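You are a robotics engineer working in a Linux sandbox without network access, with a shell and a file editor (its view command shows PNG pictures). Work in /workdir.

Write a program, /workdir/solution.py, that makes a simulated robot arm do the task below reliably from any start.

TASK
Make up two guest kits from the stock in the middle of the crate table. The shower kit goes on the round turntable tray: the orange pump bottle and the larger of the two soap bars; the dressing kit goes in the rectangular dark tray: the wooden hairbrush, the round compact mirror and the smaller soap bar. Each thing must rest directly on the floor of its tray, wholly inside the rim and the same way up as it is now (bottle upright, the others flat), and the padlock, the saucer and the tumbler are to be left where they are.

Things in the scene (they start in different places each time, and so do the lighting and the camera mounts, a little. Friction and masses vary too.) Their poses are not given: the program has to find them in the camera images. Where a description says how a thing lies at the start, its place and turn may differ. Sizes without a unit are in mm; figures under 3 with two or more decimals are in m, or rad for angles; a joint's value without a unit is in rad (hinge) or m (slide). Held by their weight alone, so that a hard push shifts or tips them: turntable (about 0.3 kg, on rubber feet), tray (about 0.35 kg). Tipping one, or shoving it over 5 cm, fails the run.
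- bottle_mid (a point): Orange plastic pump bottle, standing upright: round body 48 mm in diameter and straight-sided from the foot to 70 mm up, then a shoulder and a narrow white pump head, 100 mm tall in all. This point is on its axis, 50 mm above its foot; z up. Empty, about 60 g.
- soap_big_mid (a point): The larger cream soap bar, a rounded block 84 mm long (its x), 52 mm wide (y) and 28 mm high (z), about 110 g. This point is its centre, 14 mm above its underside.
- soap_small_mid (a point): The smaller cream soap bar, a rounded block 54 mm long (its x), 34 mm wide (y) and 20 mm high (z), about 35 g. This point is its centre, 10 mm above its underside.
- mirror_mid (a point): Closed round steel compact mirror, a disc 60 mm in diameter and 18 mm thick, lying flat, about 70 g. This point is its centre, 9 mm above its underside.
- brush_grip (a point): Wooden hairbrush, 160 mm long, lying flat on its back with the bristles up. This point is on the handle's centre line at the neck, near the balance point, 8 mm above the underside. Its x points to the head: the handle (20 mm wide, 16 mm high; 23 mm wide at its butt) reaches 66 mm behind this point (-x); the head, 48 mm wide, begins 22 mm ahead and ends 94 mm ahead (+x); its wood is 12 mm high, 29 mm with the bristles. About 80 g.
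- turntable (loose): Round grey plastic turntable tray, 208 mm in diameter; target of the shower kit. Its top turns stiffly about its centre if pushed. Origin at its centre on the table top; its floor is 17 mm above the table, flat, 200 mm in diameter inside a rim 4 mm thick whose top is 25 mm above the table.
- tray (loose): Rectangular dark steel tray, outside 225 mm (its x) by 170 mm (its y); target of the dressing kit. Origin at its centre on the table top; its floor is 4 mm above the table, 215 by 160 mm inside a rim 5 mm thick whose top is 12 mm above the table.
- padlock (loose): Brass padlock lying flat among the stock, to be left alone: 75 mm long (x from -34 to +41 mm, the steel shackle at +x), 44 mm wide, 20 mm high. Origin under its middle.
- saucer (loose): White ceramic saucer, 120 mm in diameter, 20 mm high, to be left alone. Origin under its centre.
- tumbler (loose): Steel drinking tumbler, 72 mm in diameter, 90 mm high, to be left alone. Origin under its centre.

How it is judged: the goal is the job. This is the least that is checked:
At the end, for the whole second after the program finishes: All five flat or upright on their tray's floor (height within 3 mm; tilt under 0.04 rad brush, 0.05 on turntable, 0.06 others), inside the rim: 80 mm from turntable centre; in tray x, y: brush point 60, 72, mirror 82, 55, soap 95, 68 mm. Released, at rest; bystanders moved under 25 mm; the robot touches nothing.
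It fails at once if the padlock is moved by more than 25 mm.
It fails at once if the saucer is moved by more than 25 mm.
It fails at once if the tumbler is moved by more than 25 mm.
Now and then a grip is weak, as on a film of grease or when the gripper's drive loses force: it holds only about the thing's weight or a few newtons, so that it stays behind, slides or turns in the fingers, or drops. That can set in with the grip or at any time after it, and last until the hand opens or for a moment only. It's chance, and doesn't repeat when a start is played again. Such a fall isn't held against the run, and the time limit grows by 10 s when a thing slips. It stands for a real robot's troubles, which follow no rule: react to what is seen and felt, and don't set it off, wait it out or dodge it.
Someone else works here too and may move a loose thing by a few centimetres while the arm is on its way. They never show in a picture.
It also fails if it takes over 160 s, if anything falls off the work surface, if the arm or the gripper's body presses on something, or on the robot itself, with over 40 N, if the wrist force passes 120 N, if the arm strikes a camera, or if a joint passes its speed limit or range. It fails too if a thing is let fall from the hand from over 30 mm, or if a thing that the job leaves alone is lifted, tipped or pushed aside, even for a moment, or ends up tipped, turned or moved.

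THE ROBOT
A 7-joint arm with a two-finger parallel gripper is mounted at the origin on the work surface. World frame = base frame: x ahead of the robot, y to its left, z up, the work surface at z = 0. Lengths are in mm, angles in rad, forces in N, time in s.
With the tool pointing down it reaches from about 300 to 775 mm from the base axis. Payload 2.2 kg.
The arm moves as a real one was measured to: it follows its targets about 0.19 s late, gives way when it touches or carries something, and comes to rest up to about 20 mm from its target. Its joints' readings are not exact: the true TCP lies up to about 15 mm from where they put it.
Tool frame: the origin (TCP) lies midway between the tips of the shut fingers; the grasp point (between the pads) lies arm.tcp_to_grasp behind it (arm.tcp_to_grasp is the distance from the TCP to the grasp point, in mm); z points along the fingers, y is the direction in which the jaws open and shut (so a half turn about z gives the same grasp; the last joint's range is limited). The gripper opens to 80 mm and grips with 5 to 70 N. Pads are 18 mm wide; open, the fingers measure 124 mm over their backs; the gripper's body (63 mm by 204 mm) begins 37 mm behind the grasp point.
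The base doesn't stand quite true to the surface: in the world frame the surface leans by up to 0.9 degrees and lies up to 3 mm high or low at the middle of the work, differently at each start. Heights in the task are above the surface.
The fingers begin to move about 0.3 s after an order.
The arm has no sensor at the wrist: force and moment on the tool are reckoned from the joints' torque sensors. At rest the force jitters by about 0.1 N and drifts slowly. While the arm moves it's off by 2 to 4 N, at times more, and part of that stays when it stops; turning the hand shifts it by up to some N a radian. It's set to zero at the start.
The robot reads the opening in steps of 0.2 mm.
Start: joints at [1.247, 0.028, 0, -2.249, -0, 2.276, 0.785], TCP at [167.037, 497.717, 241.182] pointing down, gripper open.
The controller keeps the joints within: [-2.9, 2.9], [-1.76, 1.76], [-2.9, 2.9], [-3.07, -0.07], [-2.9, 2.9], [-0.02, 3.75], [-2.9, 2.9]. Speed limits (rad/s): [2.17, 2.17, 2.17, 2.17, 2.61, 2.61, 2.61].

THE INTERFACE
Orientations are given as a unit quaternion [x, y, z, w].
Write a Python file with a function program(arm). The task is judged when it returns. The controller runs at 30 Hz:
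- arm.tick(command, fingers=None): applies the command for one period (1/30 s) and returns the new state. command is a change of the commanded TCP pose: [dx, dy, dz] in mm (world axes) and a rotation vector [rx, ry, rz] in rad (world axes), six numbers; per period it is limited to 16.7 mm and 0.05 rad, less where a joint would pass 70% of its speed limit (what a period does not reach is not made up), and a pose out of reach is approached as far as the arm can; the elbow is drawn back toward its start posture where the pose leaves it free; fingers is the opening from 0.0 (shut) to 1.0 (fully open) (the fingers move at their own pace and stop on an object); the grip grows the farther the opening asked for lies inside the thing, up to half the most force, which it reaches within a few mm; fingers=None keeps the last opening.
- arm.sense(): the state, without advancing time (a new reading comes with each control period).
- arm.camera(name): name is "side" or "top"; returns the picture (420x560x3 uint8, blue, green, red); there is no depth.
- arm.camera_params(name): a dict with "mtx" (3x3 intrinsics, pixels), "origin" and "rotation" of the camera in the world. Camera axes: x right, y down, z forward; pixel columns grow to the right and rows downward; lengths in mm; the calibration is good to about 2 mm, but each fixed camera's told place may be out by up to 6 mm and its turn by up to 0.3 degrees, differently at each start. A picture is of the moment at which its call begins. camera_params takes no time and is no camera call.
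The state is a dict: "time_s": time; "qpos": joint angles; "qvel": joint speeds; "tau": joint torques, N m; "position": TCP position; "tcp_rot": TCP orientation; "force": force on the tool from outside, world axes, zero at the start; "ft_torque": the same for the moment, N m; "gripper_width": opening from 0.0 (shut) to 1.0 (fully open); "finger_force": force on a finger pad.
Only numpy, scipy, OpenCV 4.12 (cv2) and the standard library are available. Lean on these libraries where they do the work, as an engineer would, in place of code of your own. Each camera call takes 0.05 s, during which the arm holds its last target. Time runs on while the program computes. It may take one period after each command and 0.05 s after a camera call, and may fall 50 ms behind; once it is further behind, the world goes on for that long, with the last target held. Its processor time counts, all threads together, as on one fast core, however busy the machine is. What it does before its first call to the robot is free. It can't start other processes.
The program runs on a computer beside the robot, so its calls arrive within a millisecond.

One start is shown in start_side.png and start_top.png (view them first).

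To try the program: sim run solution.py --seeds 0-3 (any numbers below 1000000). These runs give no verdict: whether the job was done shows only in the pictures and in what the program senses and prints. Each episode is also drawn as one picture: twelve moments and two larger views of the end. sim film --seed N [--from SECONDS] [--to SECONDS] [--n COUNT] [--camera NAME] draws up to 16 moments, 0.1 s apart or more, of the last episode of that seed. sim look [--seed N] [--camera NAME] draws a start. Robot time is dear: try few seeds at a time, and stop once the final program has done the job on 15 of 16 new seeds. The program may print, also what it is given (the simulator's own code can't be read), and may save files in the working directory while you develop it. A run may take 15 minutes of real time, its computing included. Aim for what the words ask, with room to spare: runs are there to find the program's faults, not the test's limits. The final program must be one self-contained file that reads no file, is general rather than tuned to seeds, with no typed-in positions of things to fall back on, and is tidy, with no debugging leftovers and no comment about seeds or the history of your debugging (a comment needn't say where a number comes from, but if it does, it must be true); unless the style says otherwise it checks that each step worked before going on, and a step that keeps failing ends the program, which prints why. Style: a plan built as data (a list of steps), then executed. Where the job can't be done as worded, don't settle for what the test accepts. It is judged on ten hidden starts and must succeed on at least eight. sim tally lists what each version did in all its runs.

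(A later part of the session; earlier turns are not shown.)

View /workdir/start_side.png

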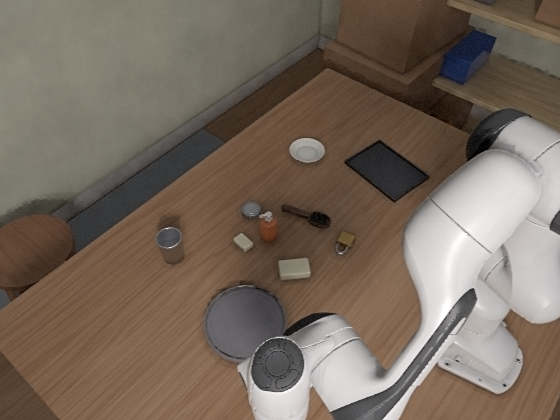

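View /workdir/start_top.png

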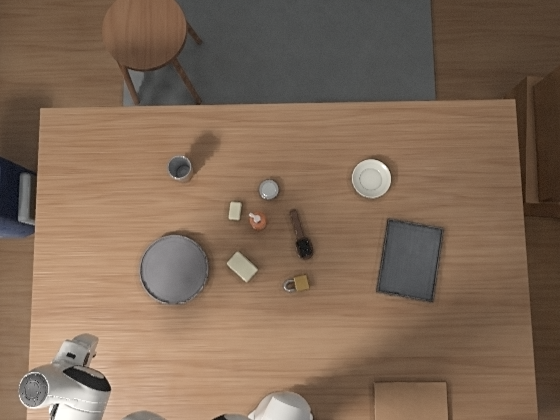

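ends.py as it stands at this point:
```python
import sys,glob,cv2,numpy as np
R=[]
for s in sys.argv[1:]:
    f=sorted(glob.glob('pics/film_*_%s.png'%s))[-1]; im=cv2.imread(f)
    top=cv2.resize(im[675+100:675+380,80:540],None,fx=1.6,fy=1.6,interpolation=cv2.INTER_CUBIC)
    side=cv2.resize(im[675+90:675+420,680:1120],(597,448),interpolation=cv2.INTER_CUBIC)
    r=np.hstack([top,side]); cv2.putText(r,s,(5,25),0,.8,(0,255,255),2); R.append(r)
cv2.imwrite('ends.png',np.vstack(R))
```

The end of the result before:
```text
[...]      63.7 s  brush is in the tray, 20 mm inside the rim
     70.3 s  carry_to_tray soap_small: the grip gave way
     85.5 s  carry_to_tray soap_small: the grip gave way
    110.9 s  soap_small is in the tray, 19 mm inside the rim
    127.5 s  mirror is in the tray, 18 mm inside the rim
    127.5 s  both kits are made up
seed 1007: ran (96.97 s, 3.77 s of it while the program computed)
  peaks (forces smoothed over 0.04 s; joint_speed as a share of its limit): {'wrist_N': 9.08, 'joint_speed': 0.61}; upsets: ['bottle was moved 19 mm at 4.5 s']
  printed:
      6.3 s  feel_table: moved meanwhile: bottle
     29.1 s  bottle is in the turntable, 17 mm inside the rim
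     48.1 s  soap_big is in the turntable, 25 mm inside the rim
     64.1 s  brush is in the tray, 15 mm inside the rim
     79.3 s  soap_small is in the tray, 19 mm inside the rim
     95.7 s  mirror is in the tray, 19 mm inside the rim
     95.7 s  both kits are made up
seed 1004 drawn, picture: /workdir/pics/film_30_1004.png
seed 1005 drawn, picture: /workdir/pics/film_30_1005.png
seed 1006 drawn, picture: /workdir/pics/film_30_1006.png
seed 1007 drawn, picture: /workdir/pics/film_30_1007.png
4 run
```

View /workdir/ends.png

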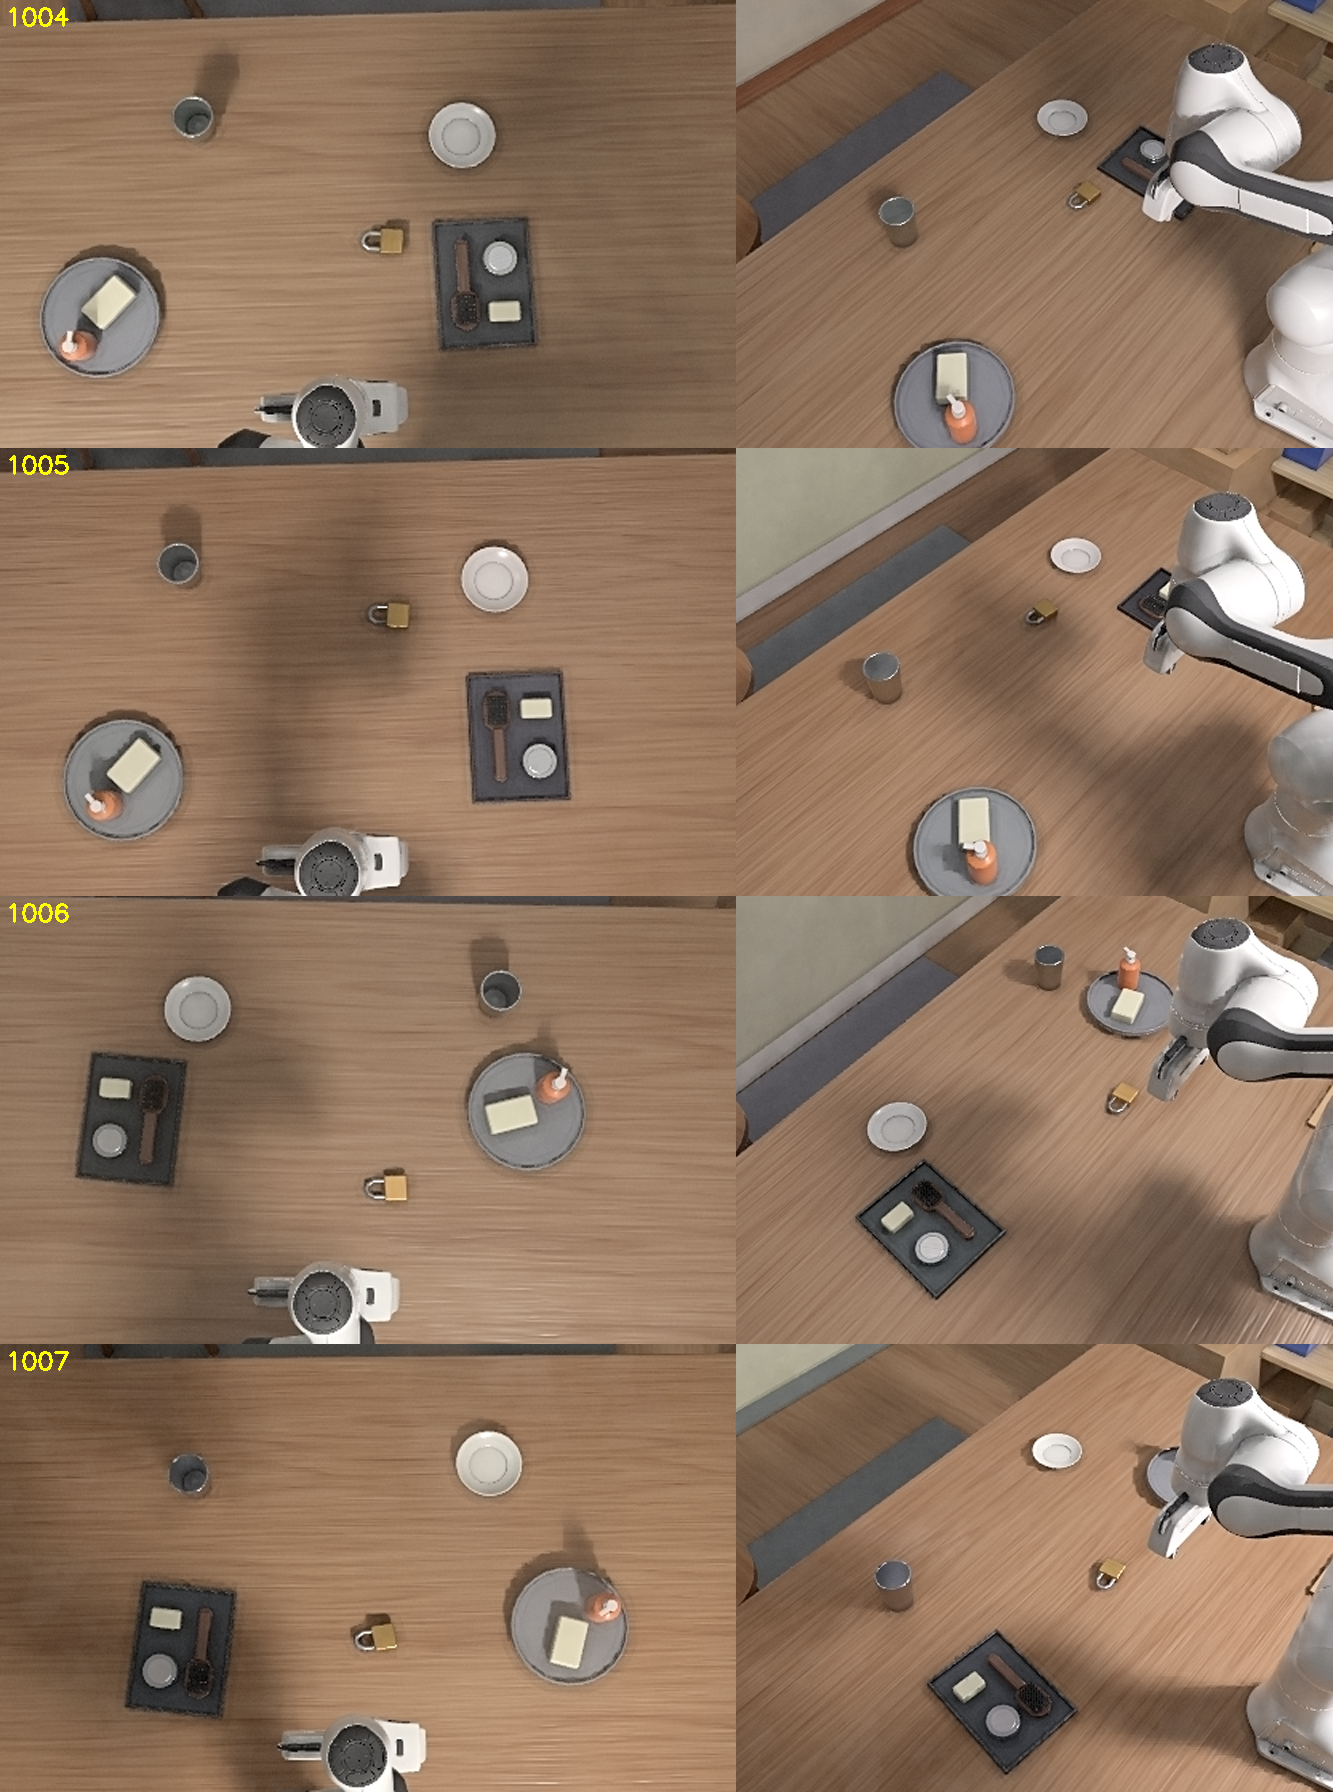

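```bash
cd /workdir && sim film --seed 1004 --from 18.5 --to 37 --n 16 --camera side; sim film --seed 1006 --from 69 --to 92 --n 16 --camera side; sim tally | tail -2
```

```text
picture: /workdir/pics/part_1_1004.png
picture: /workdir/pics/part_2_1006.png
version 11, dbg.py: 1 runs, on seeds 900; peak wrist force 10 N, highest fall 0 mm, largest shift of a thing to be left alone 0 mm
version 12, solution.py as it stands: 8 runs, on seeds 1000-1007; peak wrist force 13 N, highest fall 0 mm, largest shift of a thing to be left alone 0 mm
```

View /workdir/pics/part_1_1004.png

View /workdir/pics/part_2_1006.png

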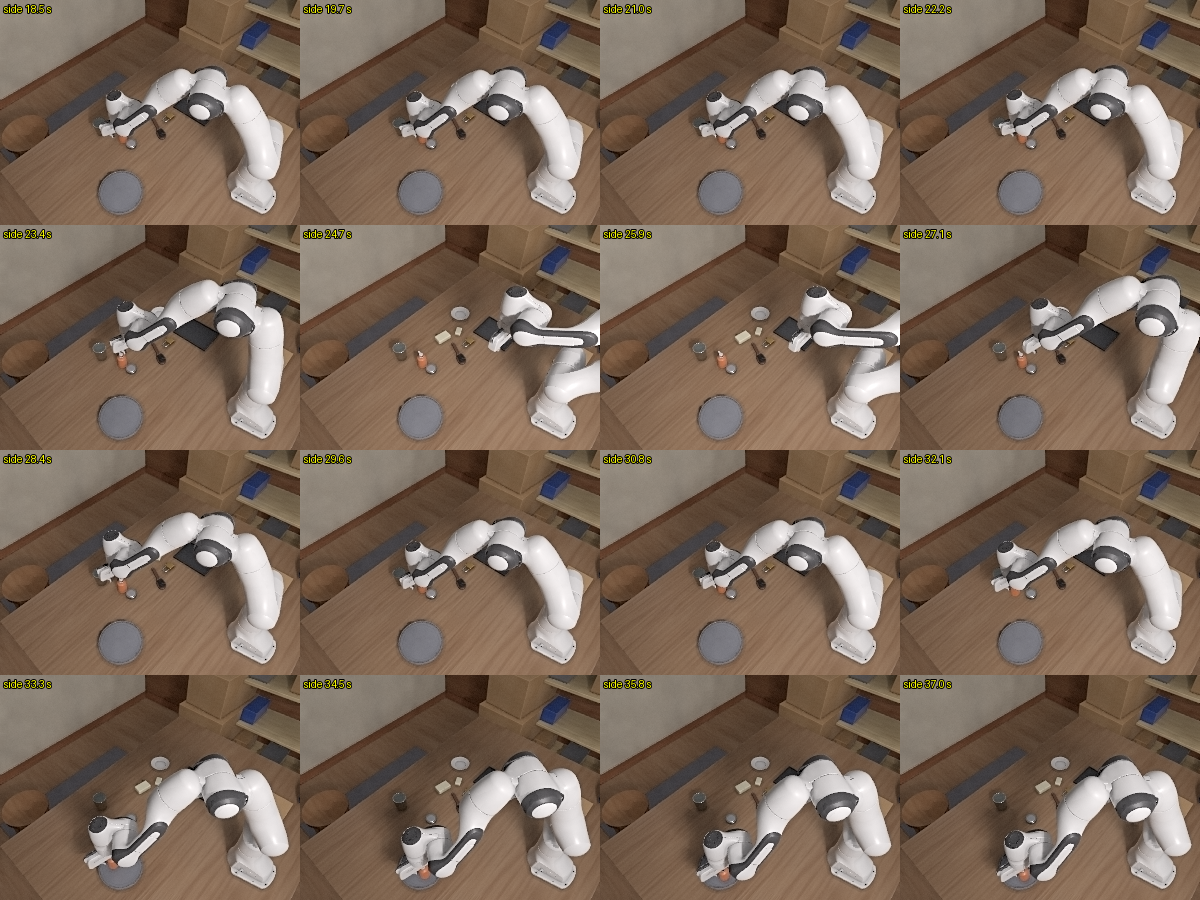

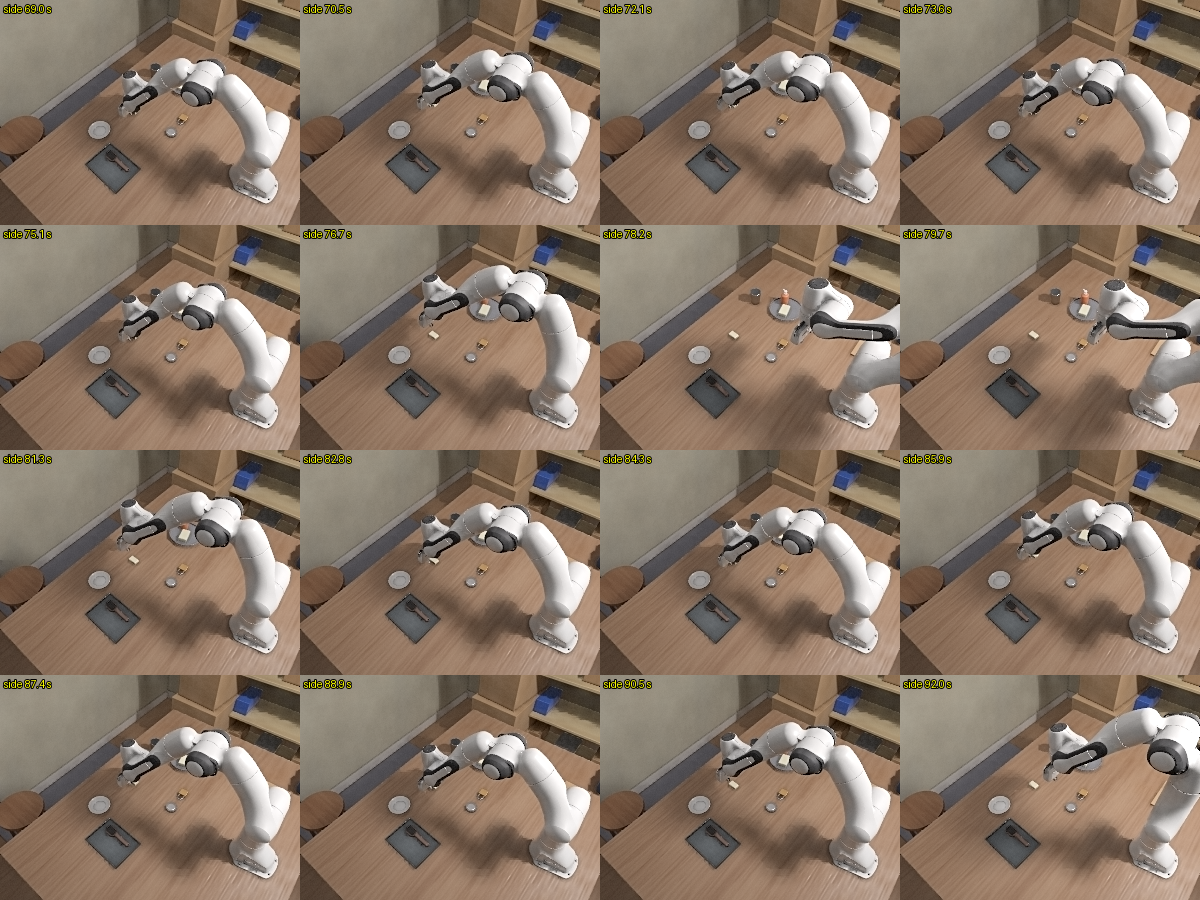

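```bash
cd /workdir && sim run solution.py --seeds 1008-1011 && python3 ends.py 1008 1009 1010 1011
```

View /workdir/ends.png

```text
seed 1008: ran (101.85 s, 4.22 s of it while the program computed)
  peaks (forces smoothed over 0.04 s; joint_speed as a share of its limit): {'wrist_N': 11.55, 'joint_speed': 0.64}; upsets: ['bottle was moved 19 mm at 4.6 s']
  printed:
      5.2 s  feel_table: moved meanwhile: bottle
     31.0 s  bottle is in the turntable, 20 mm inside the rim
     47.2 s  soap_big is in the turntable, 38 mm inside the rim
     66.5 s  brush is in the tray, 19 mm inside the rim
     82.2 s  soap_small is in the tray, 19 mm inside the rim
    100.5 s  mirror is in the tray, 19 mm inside the rim
    100.5 s  both kits are made up
seed 1009: ran (129.78 s, 6.28 s of it while the program computed)
  peaks (forces smoothed over 0.04 s; joint_speed as a share of its limit): {'wrist_N': 11.33, 'joint_speed': 0.63}; upsets: ['bottle was moved 32 mm at 4.9 s']
  printed:
      6.4 s  feel_table: moved meanwhile: bottle
     31.0 s  bottle is in the turntable, 19 mm inside the rim
     46.9 s  soap_big is in the turntable, 23 mm inside the rim
     72.5 s  brush is in the tray, 19 mm inside the rim
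    101.7 s  soap_small is in the tray, 20 mm inside the rim
    128.5 s  mirror is in the tray, 18 mm inside the rim
    128.5 s  both kits are made up
seed 1010: ran (114.27 s, 4.2 s of it while the program computed)
  peaks (forces smoothed over 0.04 s; joint_speed as a share of its limit): {'wrist_N': 10.48, 'joint_speed': 0.62}
  printed:
     24.8 s  bottle is in the turntable, 26 mm inside the rim
     42.2 s  soap_big is in the turntable, 24 mm inside the rim
     42.2 s  reach brush: it is hemmed in now
     61.8 s  soap_small is in the tray, 29 mm inside the rim
     79.0 s  mirror is in the tray, 19 mm inside the rim
    113.0 s  brush is in the tray, 20 mm inside the rim
    113.0 s  both kits are made up
seed 1011: ran (122.14 s, 5.94 s of it while the program computed)
  peaks (forces smoothed over 0.04 s; joint_speed as a share of its limit): {'wrist_N': 10.24, 'joint_speed': 0.67}; upsets: ['bottle was moved 32 mm at 5.3 s']
  printed:
      7.0 s  feel_table: moved meanwhile: bottle
     31.3 s  bottle is in the turntable, 20 mm inside the rim
     37.6 s  carry_to_tray soap_big: the grip gave way
     58.0 s  soap_big is in the turntable, 25 mm inside the rim
     73.6 s  brush is in the tray, 20 mm inside the rim
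     80.7 s  carry_to_tray soap_small: the grip gave way
    103.6 s  soap_small is in the tray, 21 mm inside the rim
    120.8 s  mirror is in the tray, 18 mm inside the rim
    120.8 s  both kits are made up
seed 1008 drawn, picture: /workdir/pics/film_34_1008.png
seed 1009 drawn, picture: /workdir/pics/film_34_1009.png
seed 1010 drawn, picture: /workdir/pics/film_34_1010.png
seed 1011 drawn, picture: /workdir/pics/film_34_1011.png
4 run
```

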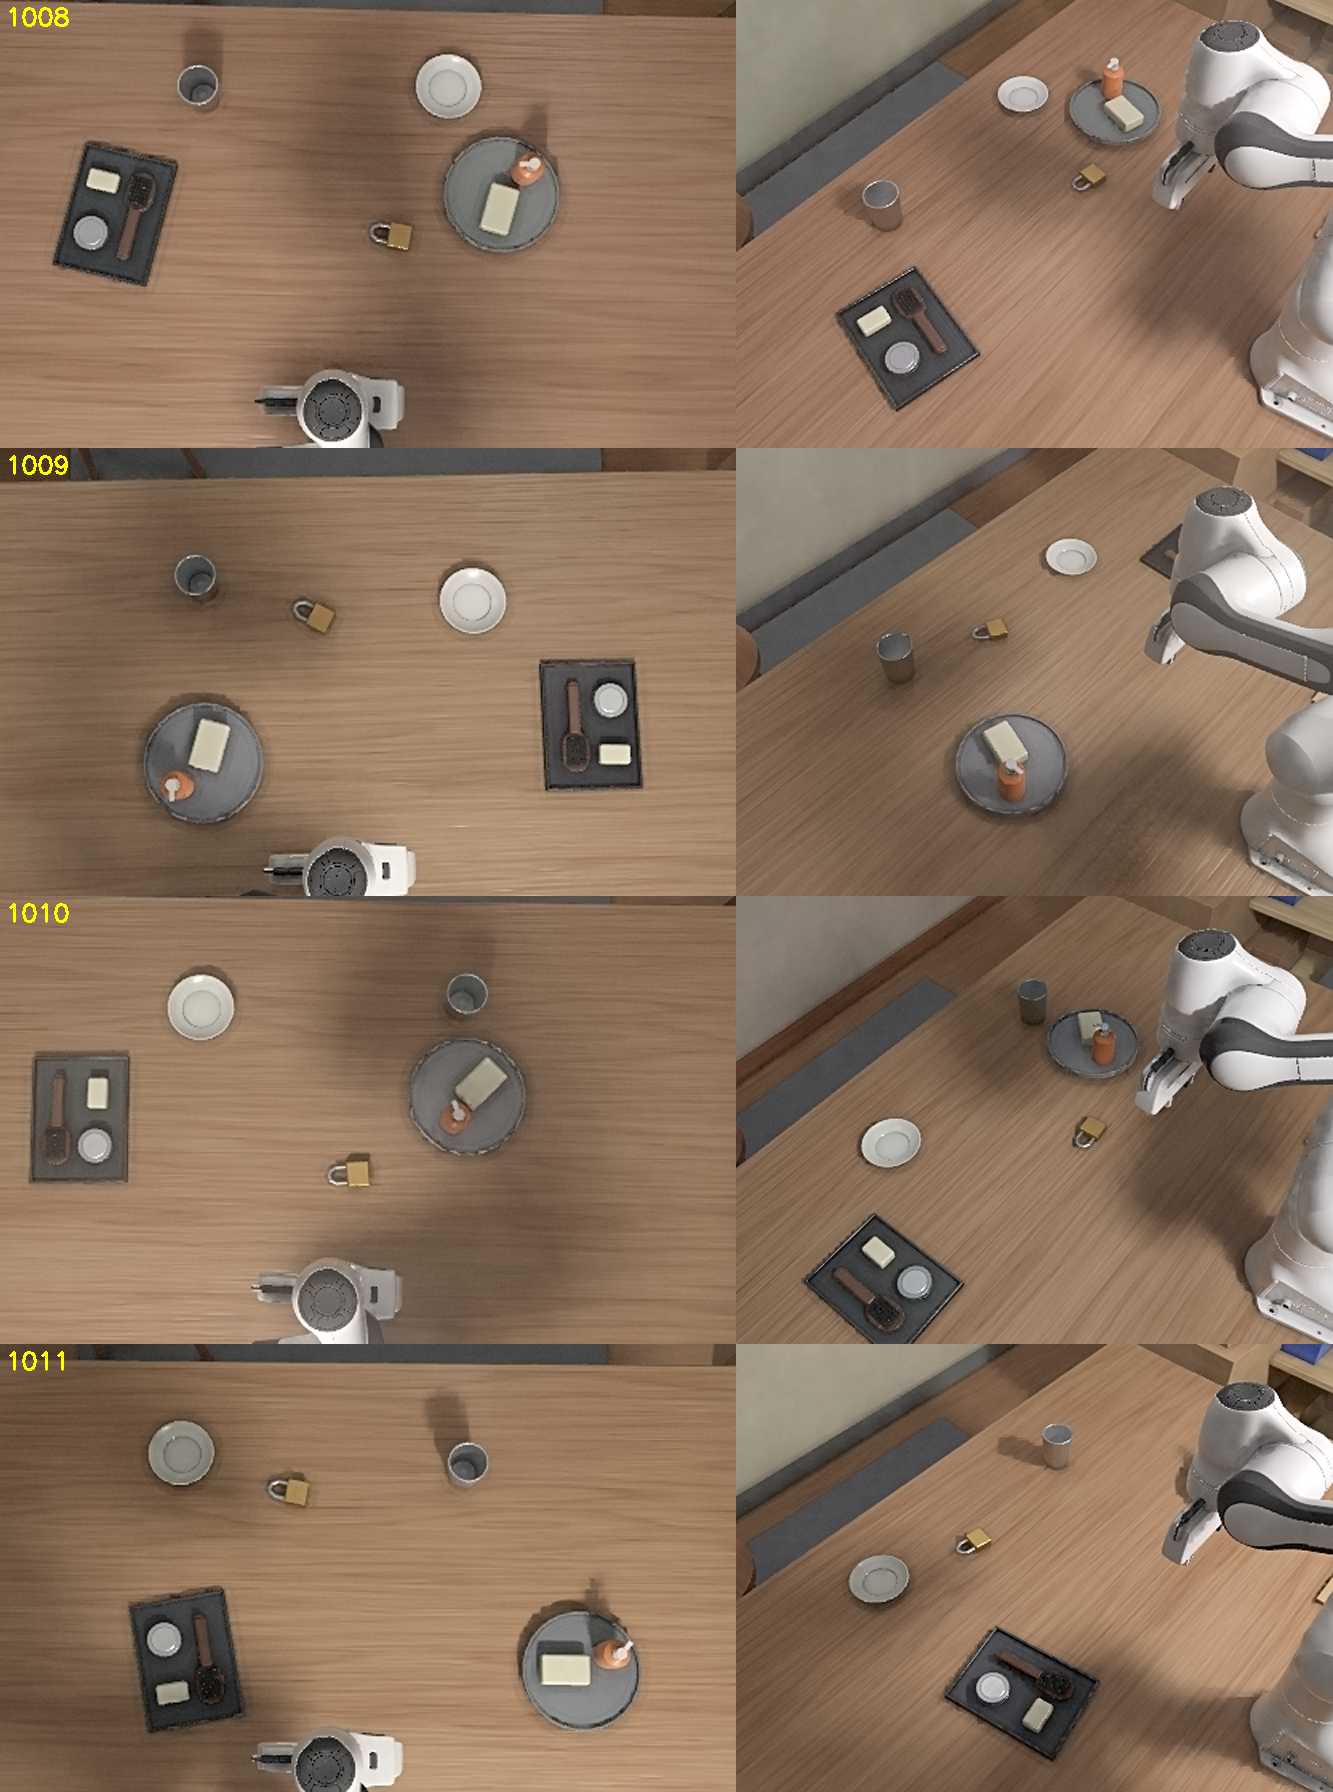

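```bash
cd /workdir && sim film --seed 1009 --from 52 --to 72 --n 16 --camera side; sim film --seed 1010 --from 79 --to 112 --n 16 --camera side
```

```text
picture: /workdir/pics/part_3_1009.png
picture: /workdir/pics/part_4_1010.png
```

View /workdir/pics/part_3_1009.png

View /workdir/pics/part_4_1010.png

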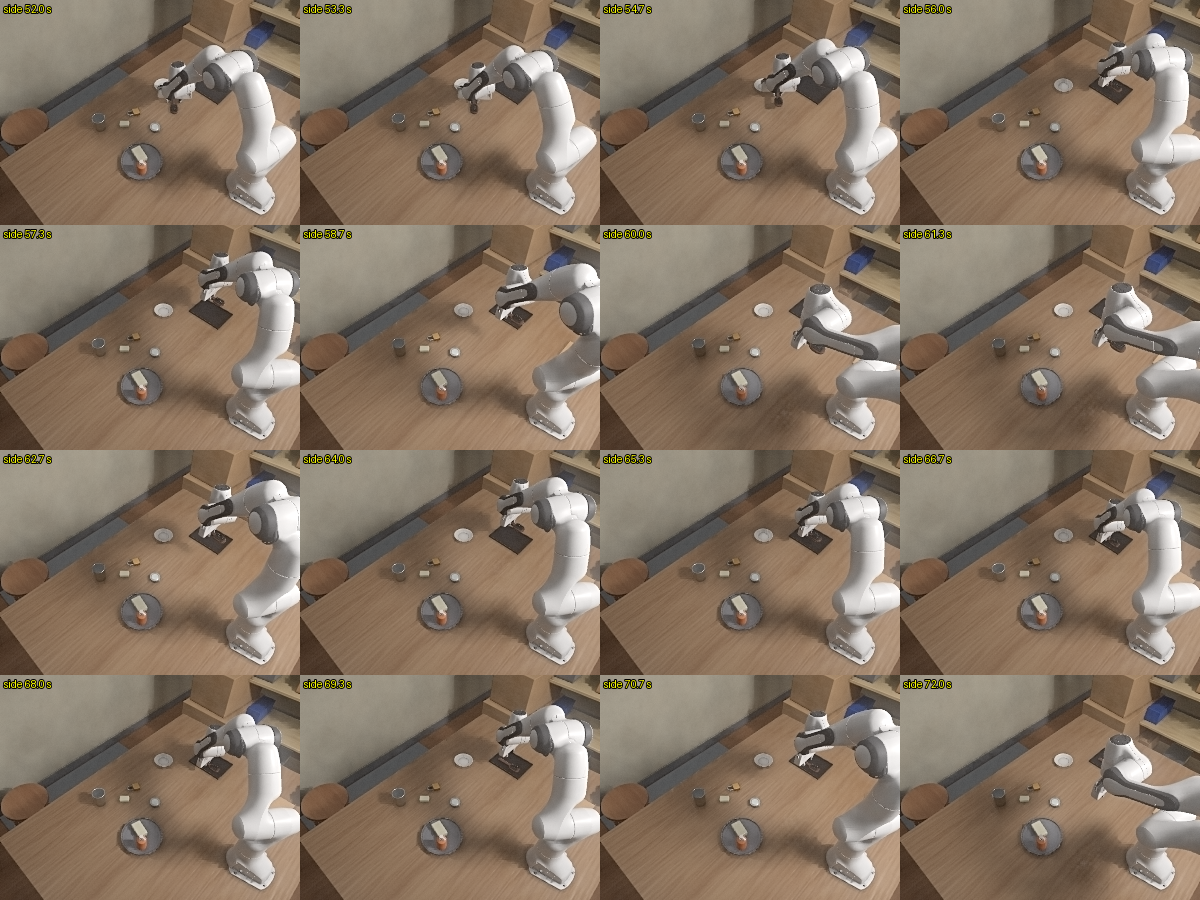

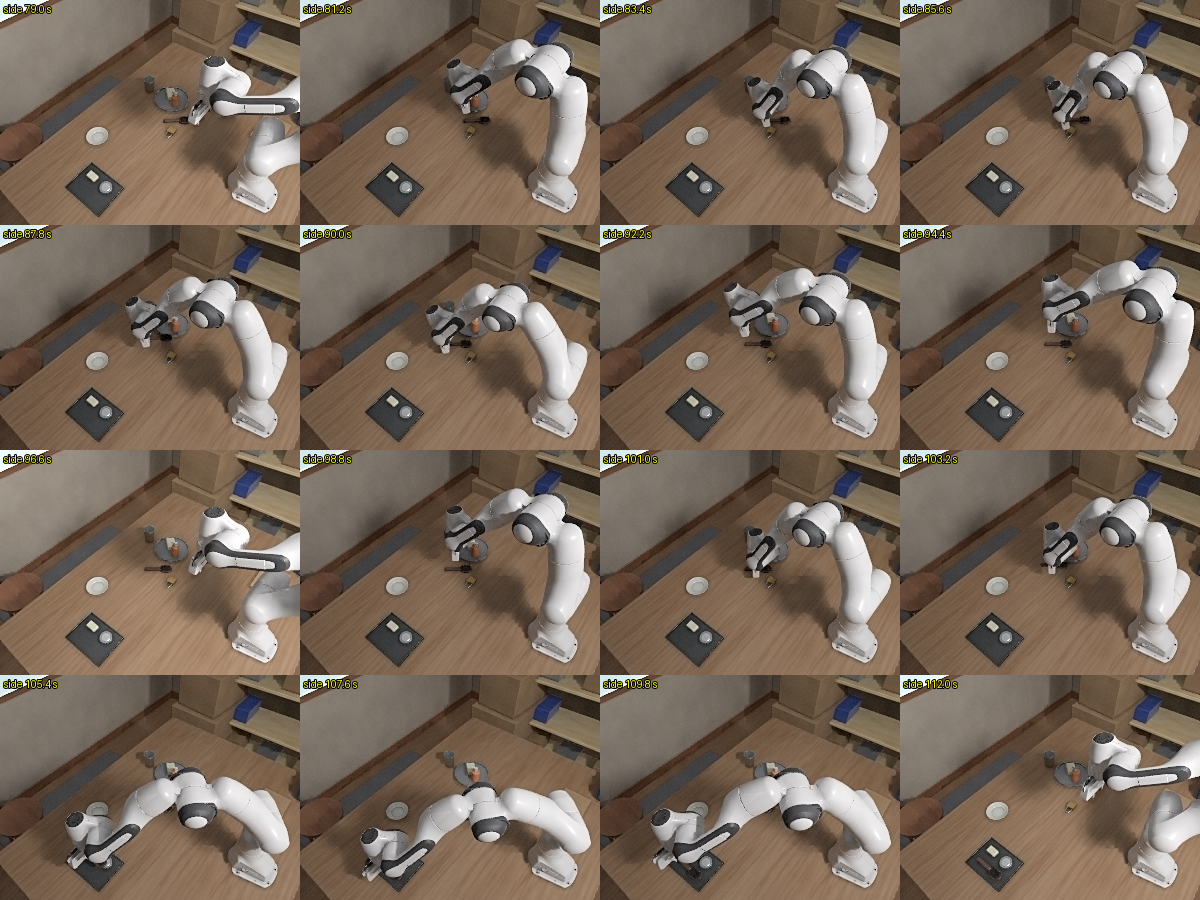

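```bash
cd /workdir && sim run solution.py --seeds 1012-1015 && python3 ends.py 1012 1013 1014 1015; sim tally | tail -1
```

View /workdir/ends.png

```text
seed 1012: ran (93.31 s, 3.08 s of it while the program computed)
  peaks (forces smoothed over 0.04 s; joint_speed as a share of its limit): {'wrist_N': 9.99, 'joint_speed': 0.65}
  printed:
     26.7 s  bottle is in the turntable, 14 mm inside the rim
     42.6 s  soap_big is in the turntable, 24 mm inside the rim
     58.6 s  brush is in the tray, 22 mm inside the rim
     75.1 s  soap_small is in the tray, 20 mm inside the rim
     92.0 s  mirror is in the tray, 18 mm inside the rim
     92.0 s  both kits are made up
seed 1013: ran (104.41 s, 4.81 s of it while the program computed)
  peaks (forces smoothed over 0.04 s; joint_speed as a share of its limit): {'wrist_N': 12.3, 'joint_speed': 0.6}; upsets: ['bottle was moved 30 mm at 11.5 s']
  printed:
     13.4 s  reach bottle: moved meanwhile: bottle
     32.2 s  bottle is in the turntable, 26 mm inside the rim
     48.4 s  soap_big is in the turntable, 23 mm inside the rim
     63.5 s  brush is in the tray, 23 mm inside the rim
     80.0 s  soap_small is in the tray, 21 mm inside the rim
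     82.7 s  reach mirror: moved meanwhile: padlock
    103.1 s  mirror is in the tray, 17 mm inside the rim
    103.1 s  both kits are made up
seed 1014: ran (108.63 s, 4.13 s of it while the program computed)
  peaks (forces smoothed over 0.04 s; joint_speed as a share of its limit): {'wrist_N': 11.96, 'joint_speed': 0.67}
  printed:
     19.0 s  put_down bottle: the grip gave way
     37.6 s  bottle is in the turntable, 20 mm inside the rim
     54.2 s  soap_big is in the turntable, 21 mm inside the rim
     70.9 s  brush is in the tray, 21 mm inside the rim
     89.0 s  soap_small is in the tray, 22 mm inside the rim
    107.3 s  mirror is in the tray, 18 mm inside the rim
    107.3 s  both kits are made up
seed 1015: ran (114.72 s, 5.26 s of it while the program computed)
  peaks (forces smoothed over 0.04 s; joint_speed as a share of its limit): {'wrist_N': 10.95, 'joint_speed': 0.66}; upsets: ['bottle was moved 29 mm at 11.3 s']
  printed:
     13.6 s  reach bottle: moved meanwhile: bottle
     33.4 s  bottle is in the turntable, 21 mm inside the rim
     49.0 s  soap_big is in the turntable, 23 mm inside the rim
     64.9 s  brush is in the tray, 22 mm inside the rim
     71.8 s  carry_to_tray soap_small: the grip gave way
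     96.1 s  soap_small is in the tray, 30 mm inside the rim
    113.4 s  mirror is in the tray, 19 mm inside the rim
    113.4 s  both kits are made up
seed 1012 drawn, picture: /workdir/pics/film_38_1012.png
seed 1013 drawn, picture: /workdir/pics/film_38_1013.png
seed 1014 drawn, picture: /workdir/pics/film_38_1014.png
seed 1015 drawn, picture: /workdir/pics/film_38_1015.png
4 run
version 12, solution.py as it stands: 16 runs, on seeds 1000-1015; peak wrist force 13 N, highest fall 13 mm, largest shift of a thing to be left alone 0 mm
```

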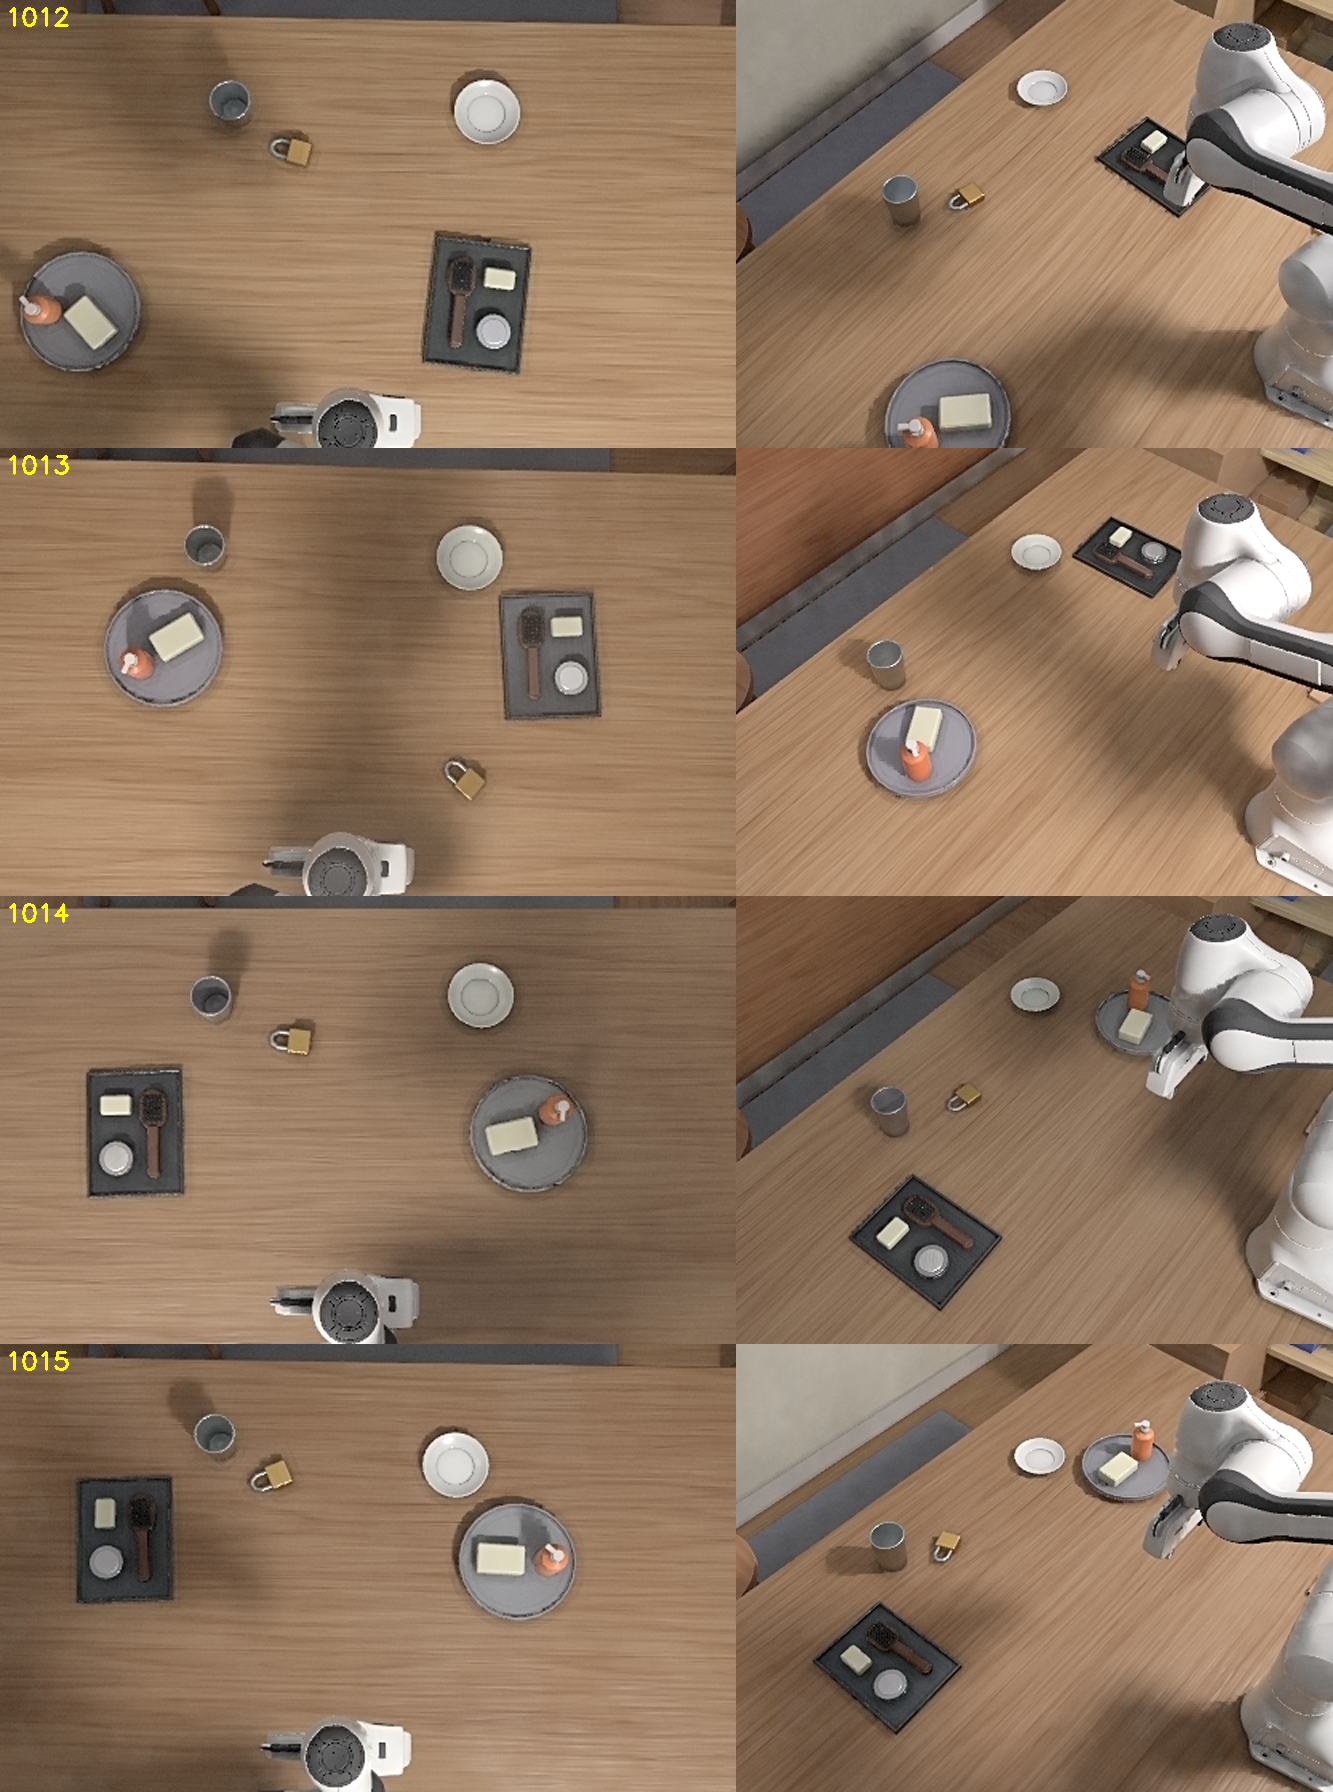

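```bash
cd /workdir && sim film --seed 1014 --from 18.3 --to 23 --n 16 --camera side; sim film --seed 1015 --from 70.8 --to 78 --n 16 --camera side; sim film --seed 1011 --from 36.5 --to 43 --n 16 --camera side; sim film --seed 1011 --from 79.7 --to 86.5 --n 16 --camera side
```

```text
picture: /workdir/pics/part_5_1014.png
picture: /workdir/pics/part_6_1015.png
picture: /workdir/pics/part_7_1011.png
picture: /workdir/pics/part_8_1011.png
```

View /workdir/pics/part_5_1014.png

View /workdir/pics/part_6_1015.png

View /workdir/pics/part_7_1011.png

View /workdir/pics/part_8_1011.png

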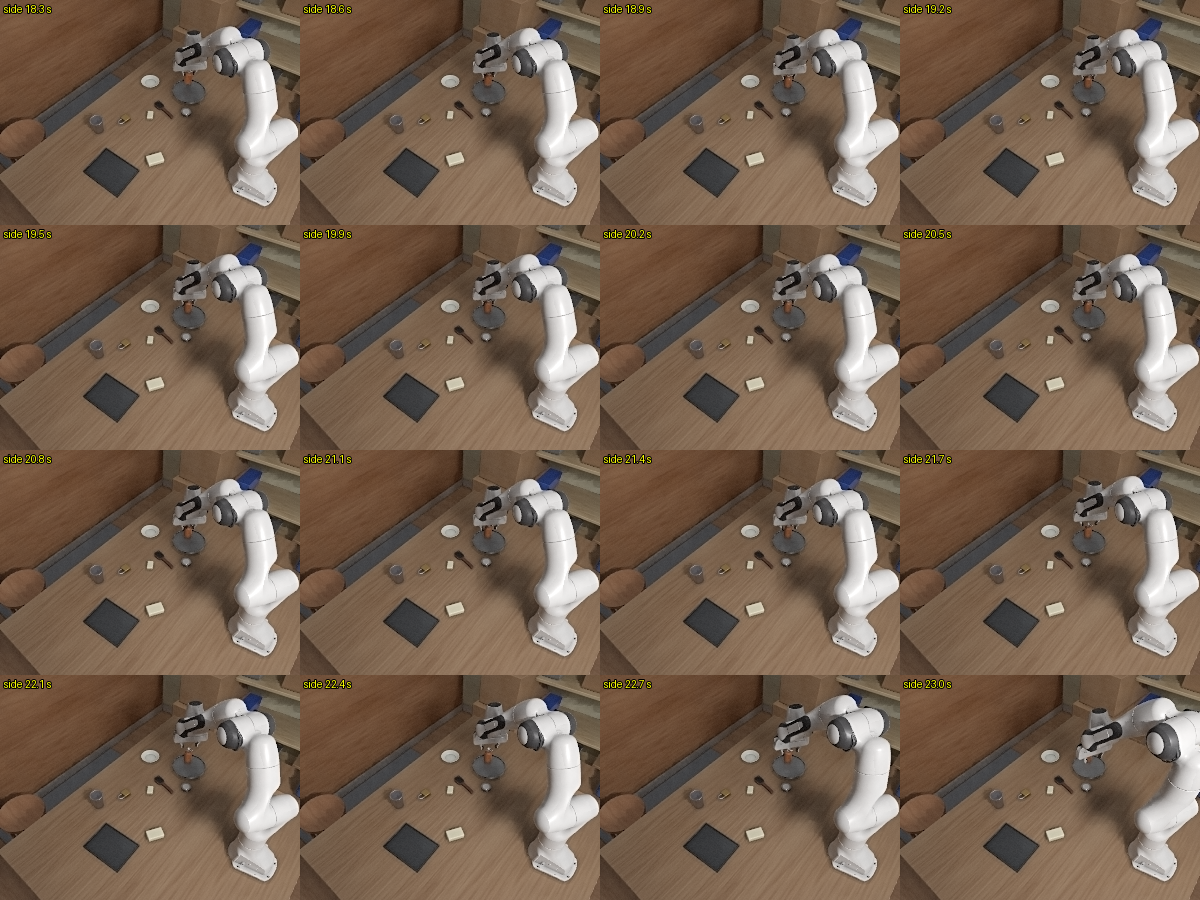

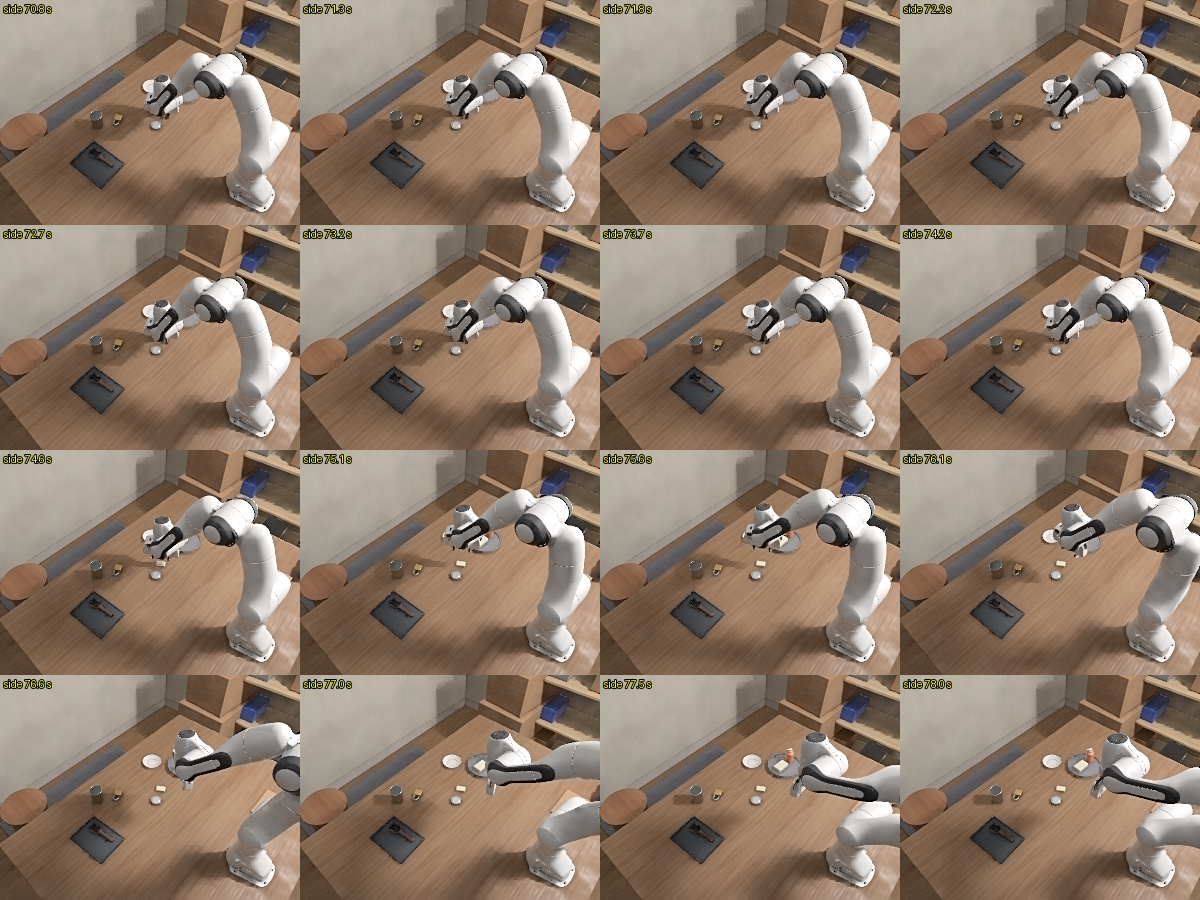

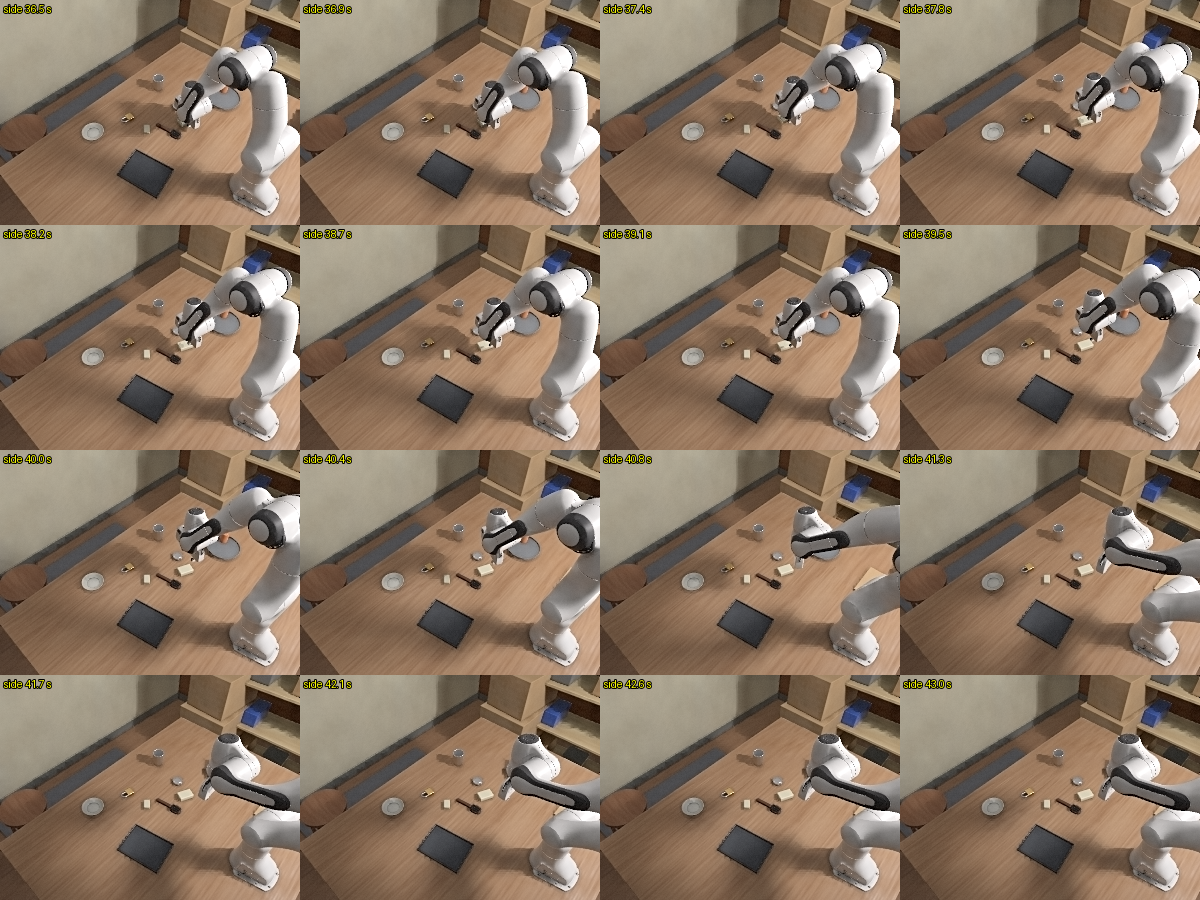

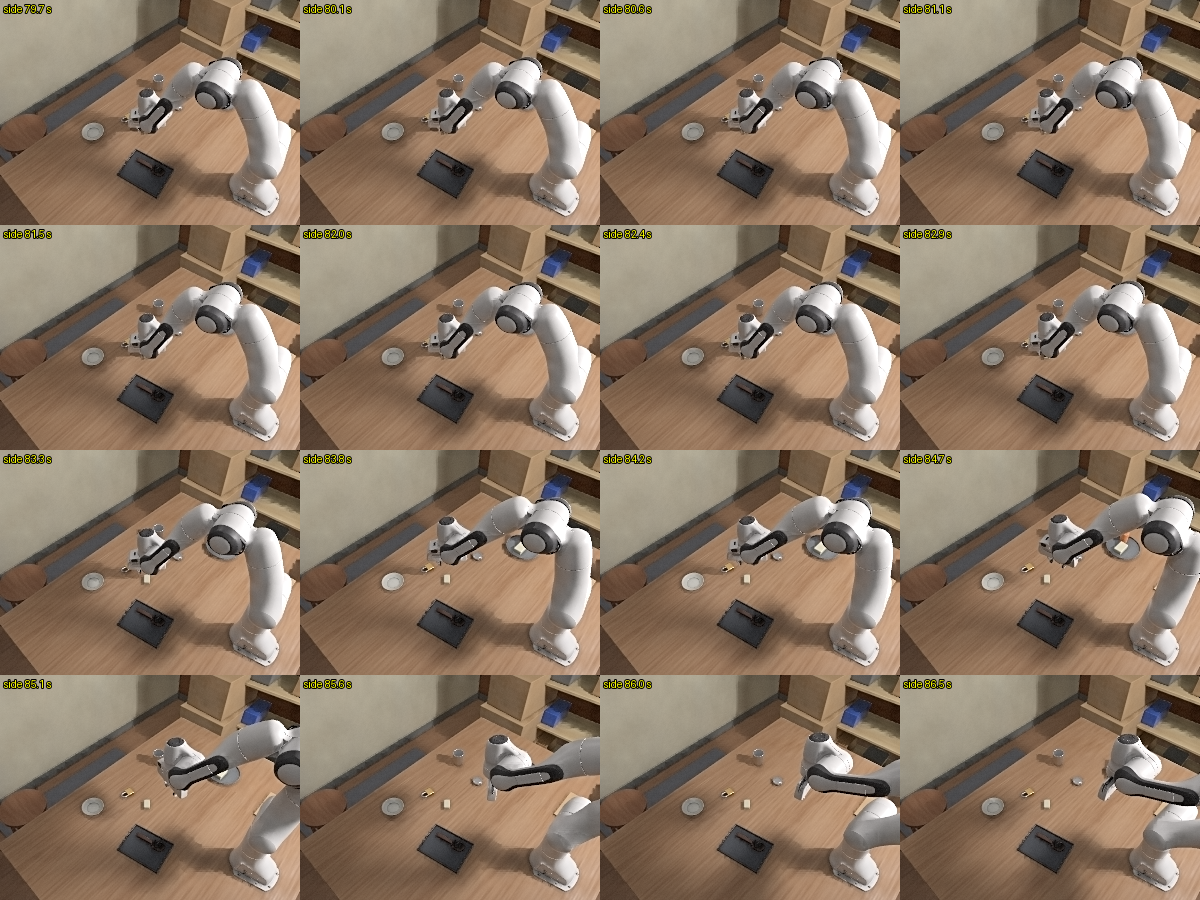

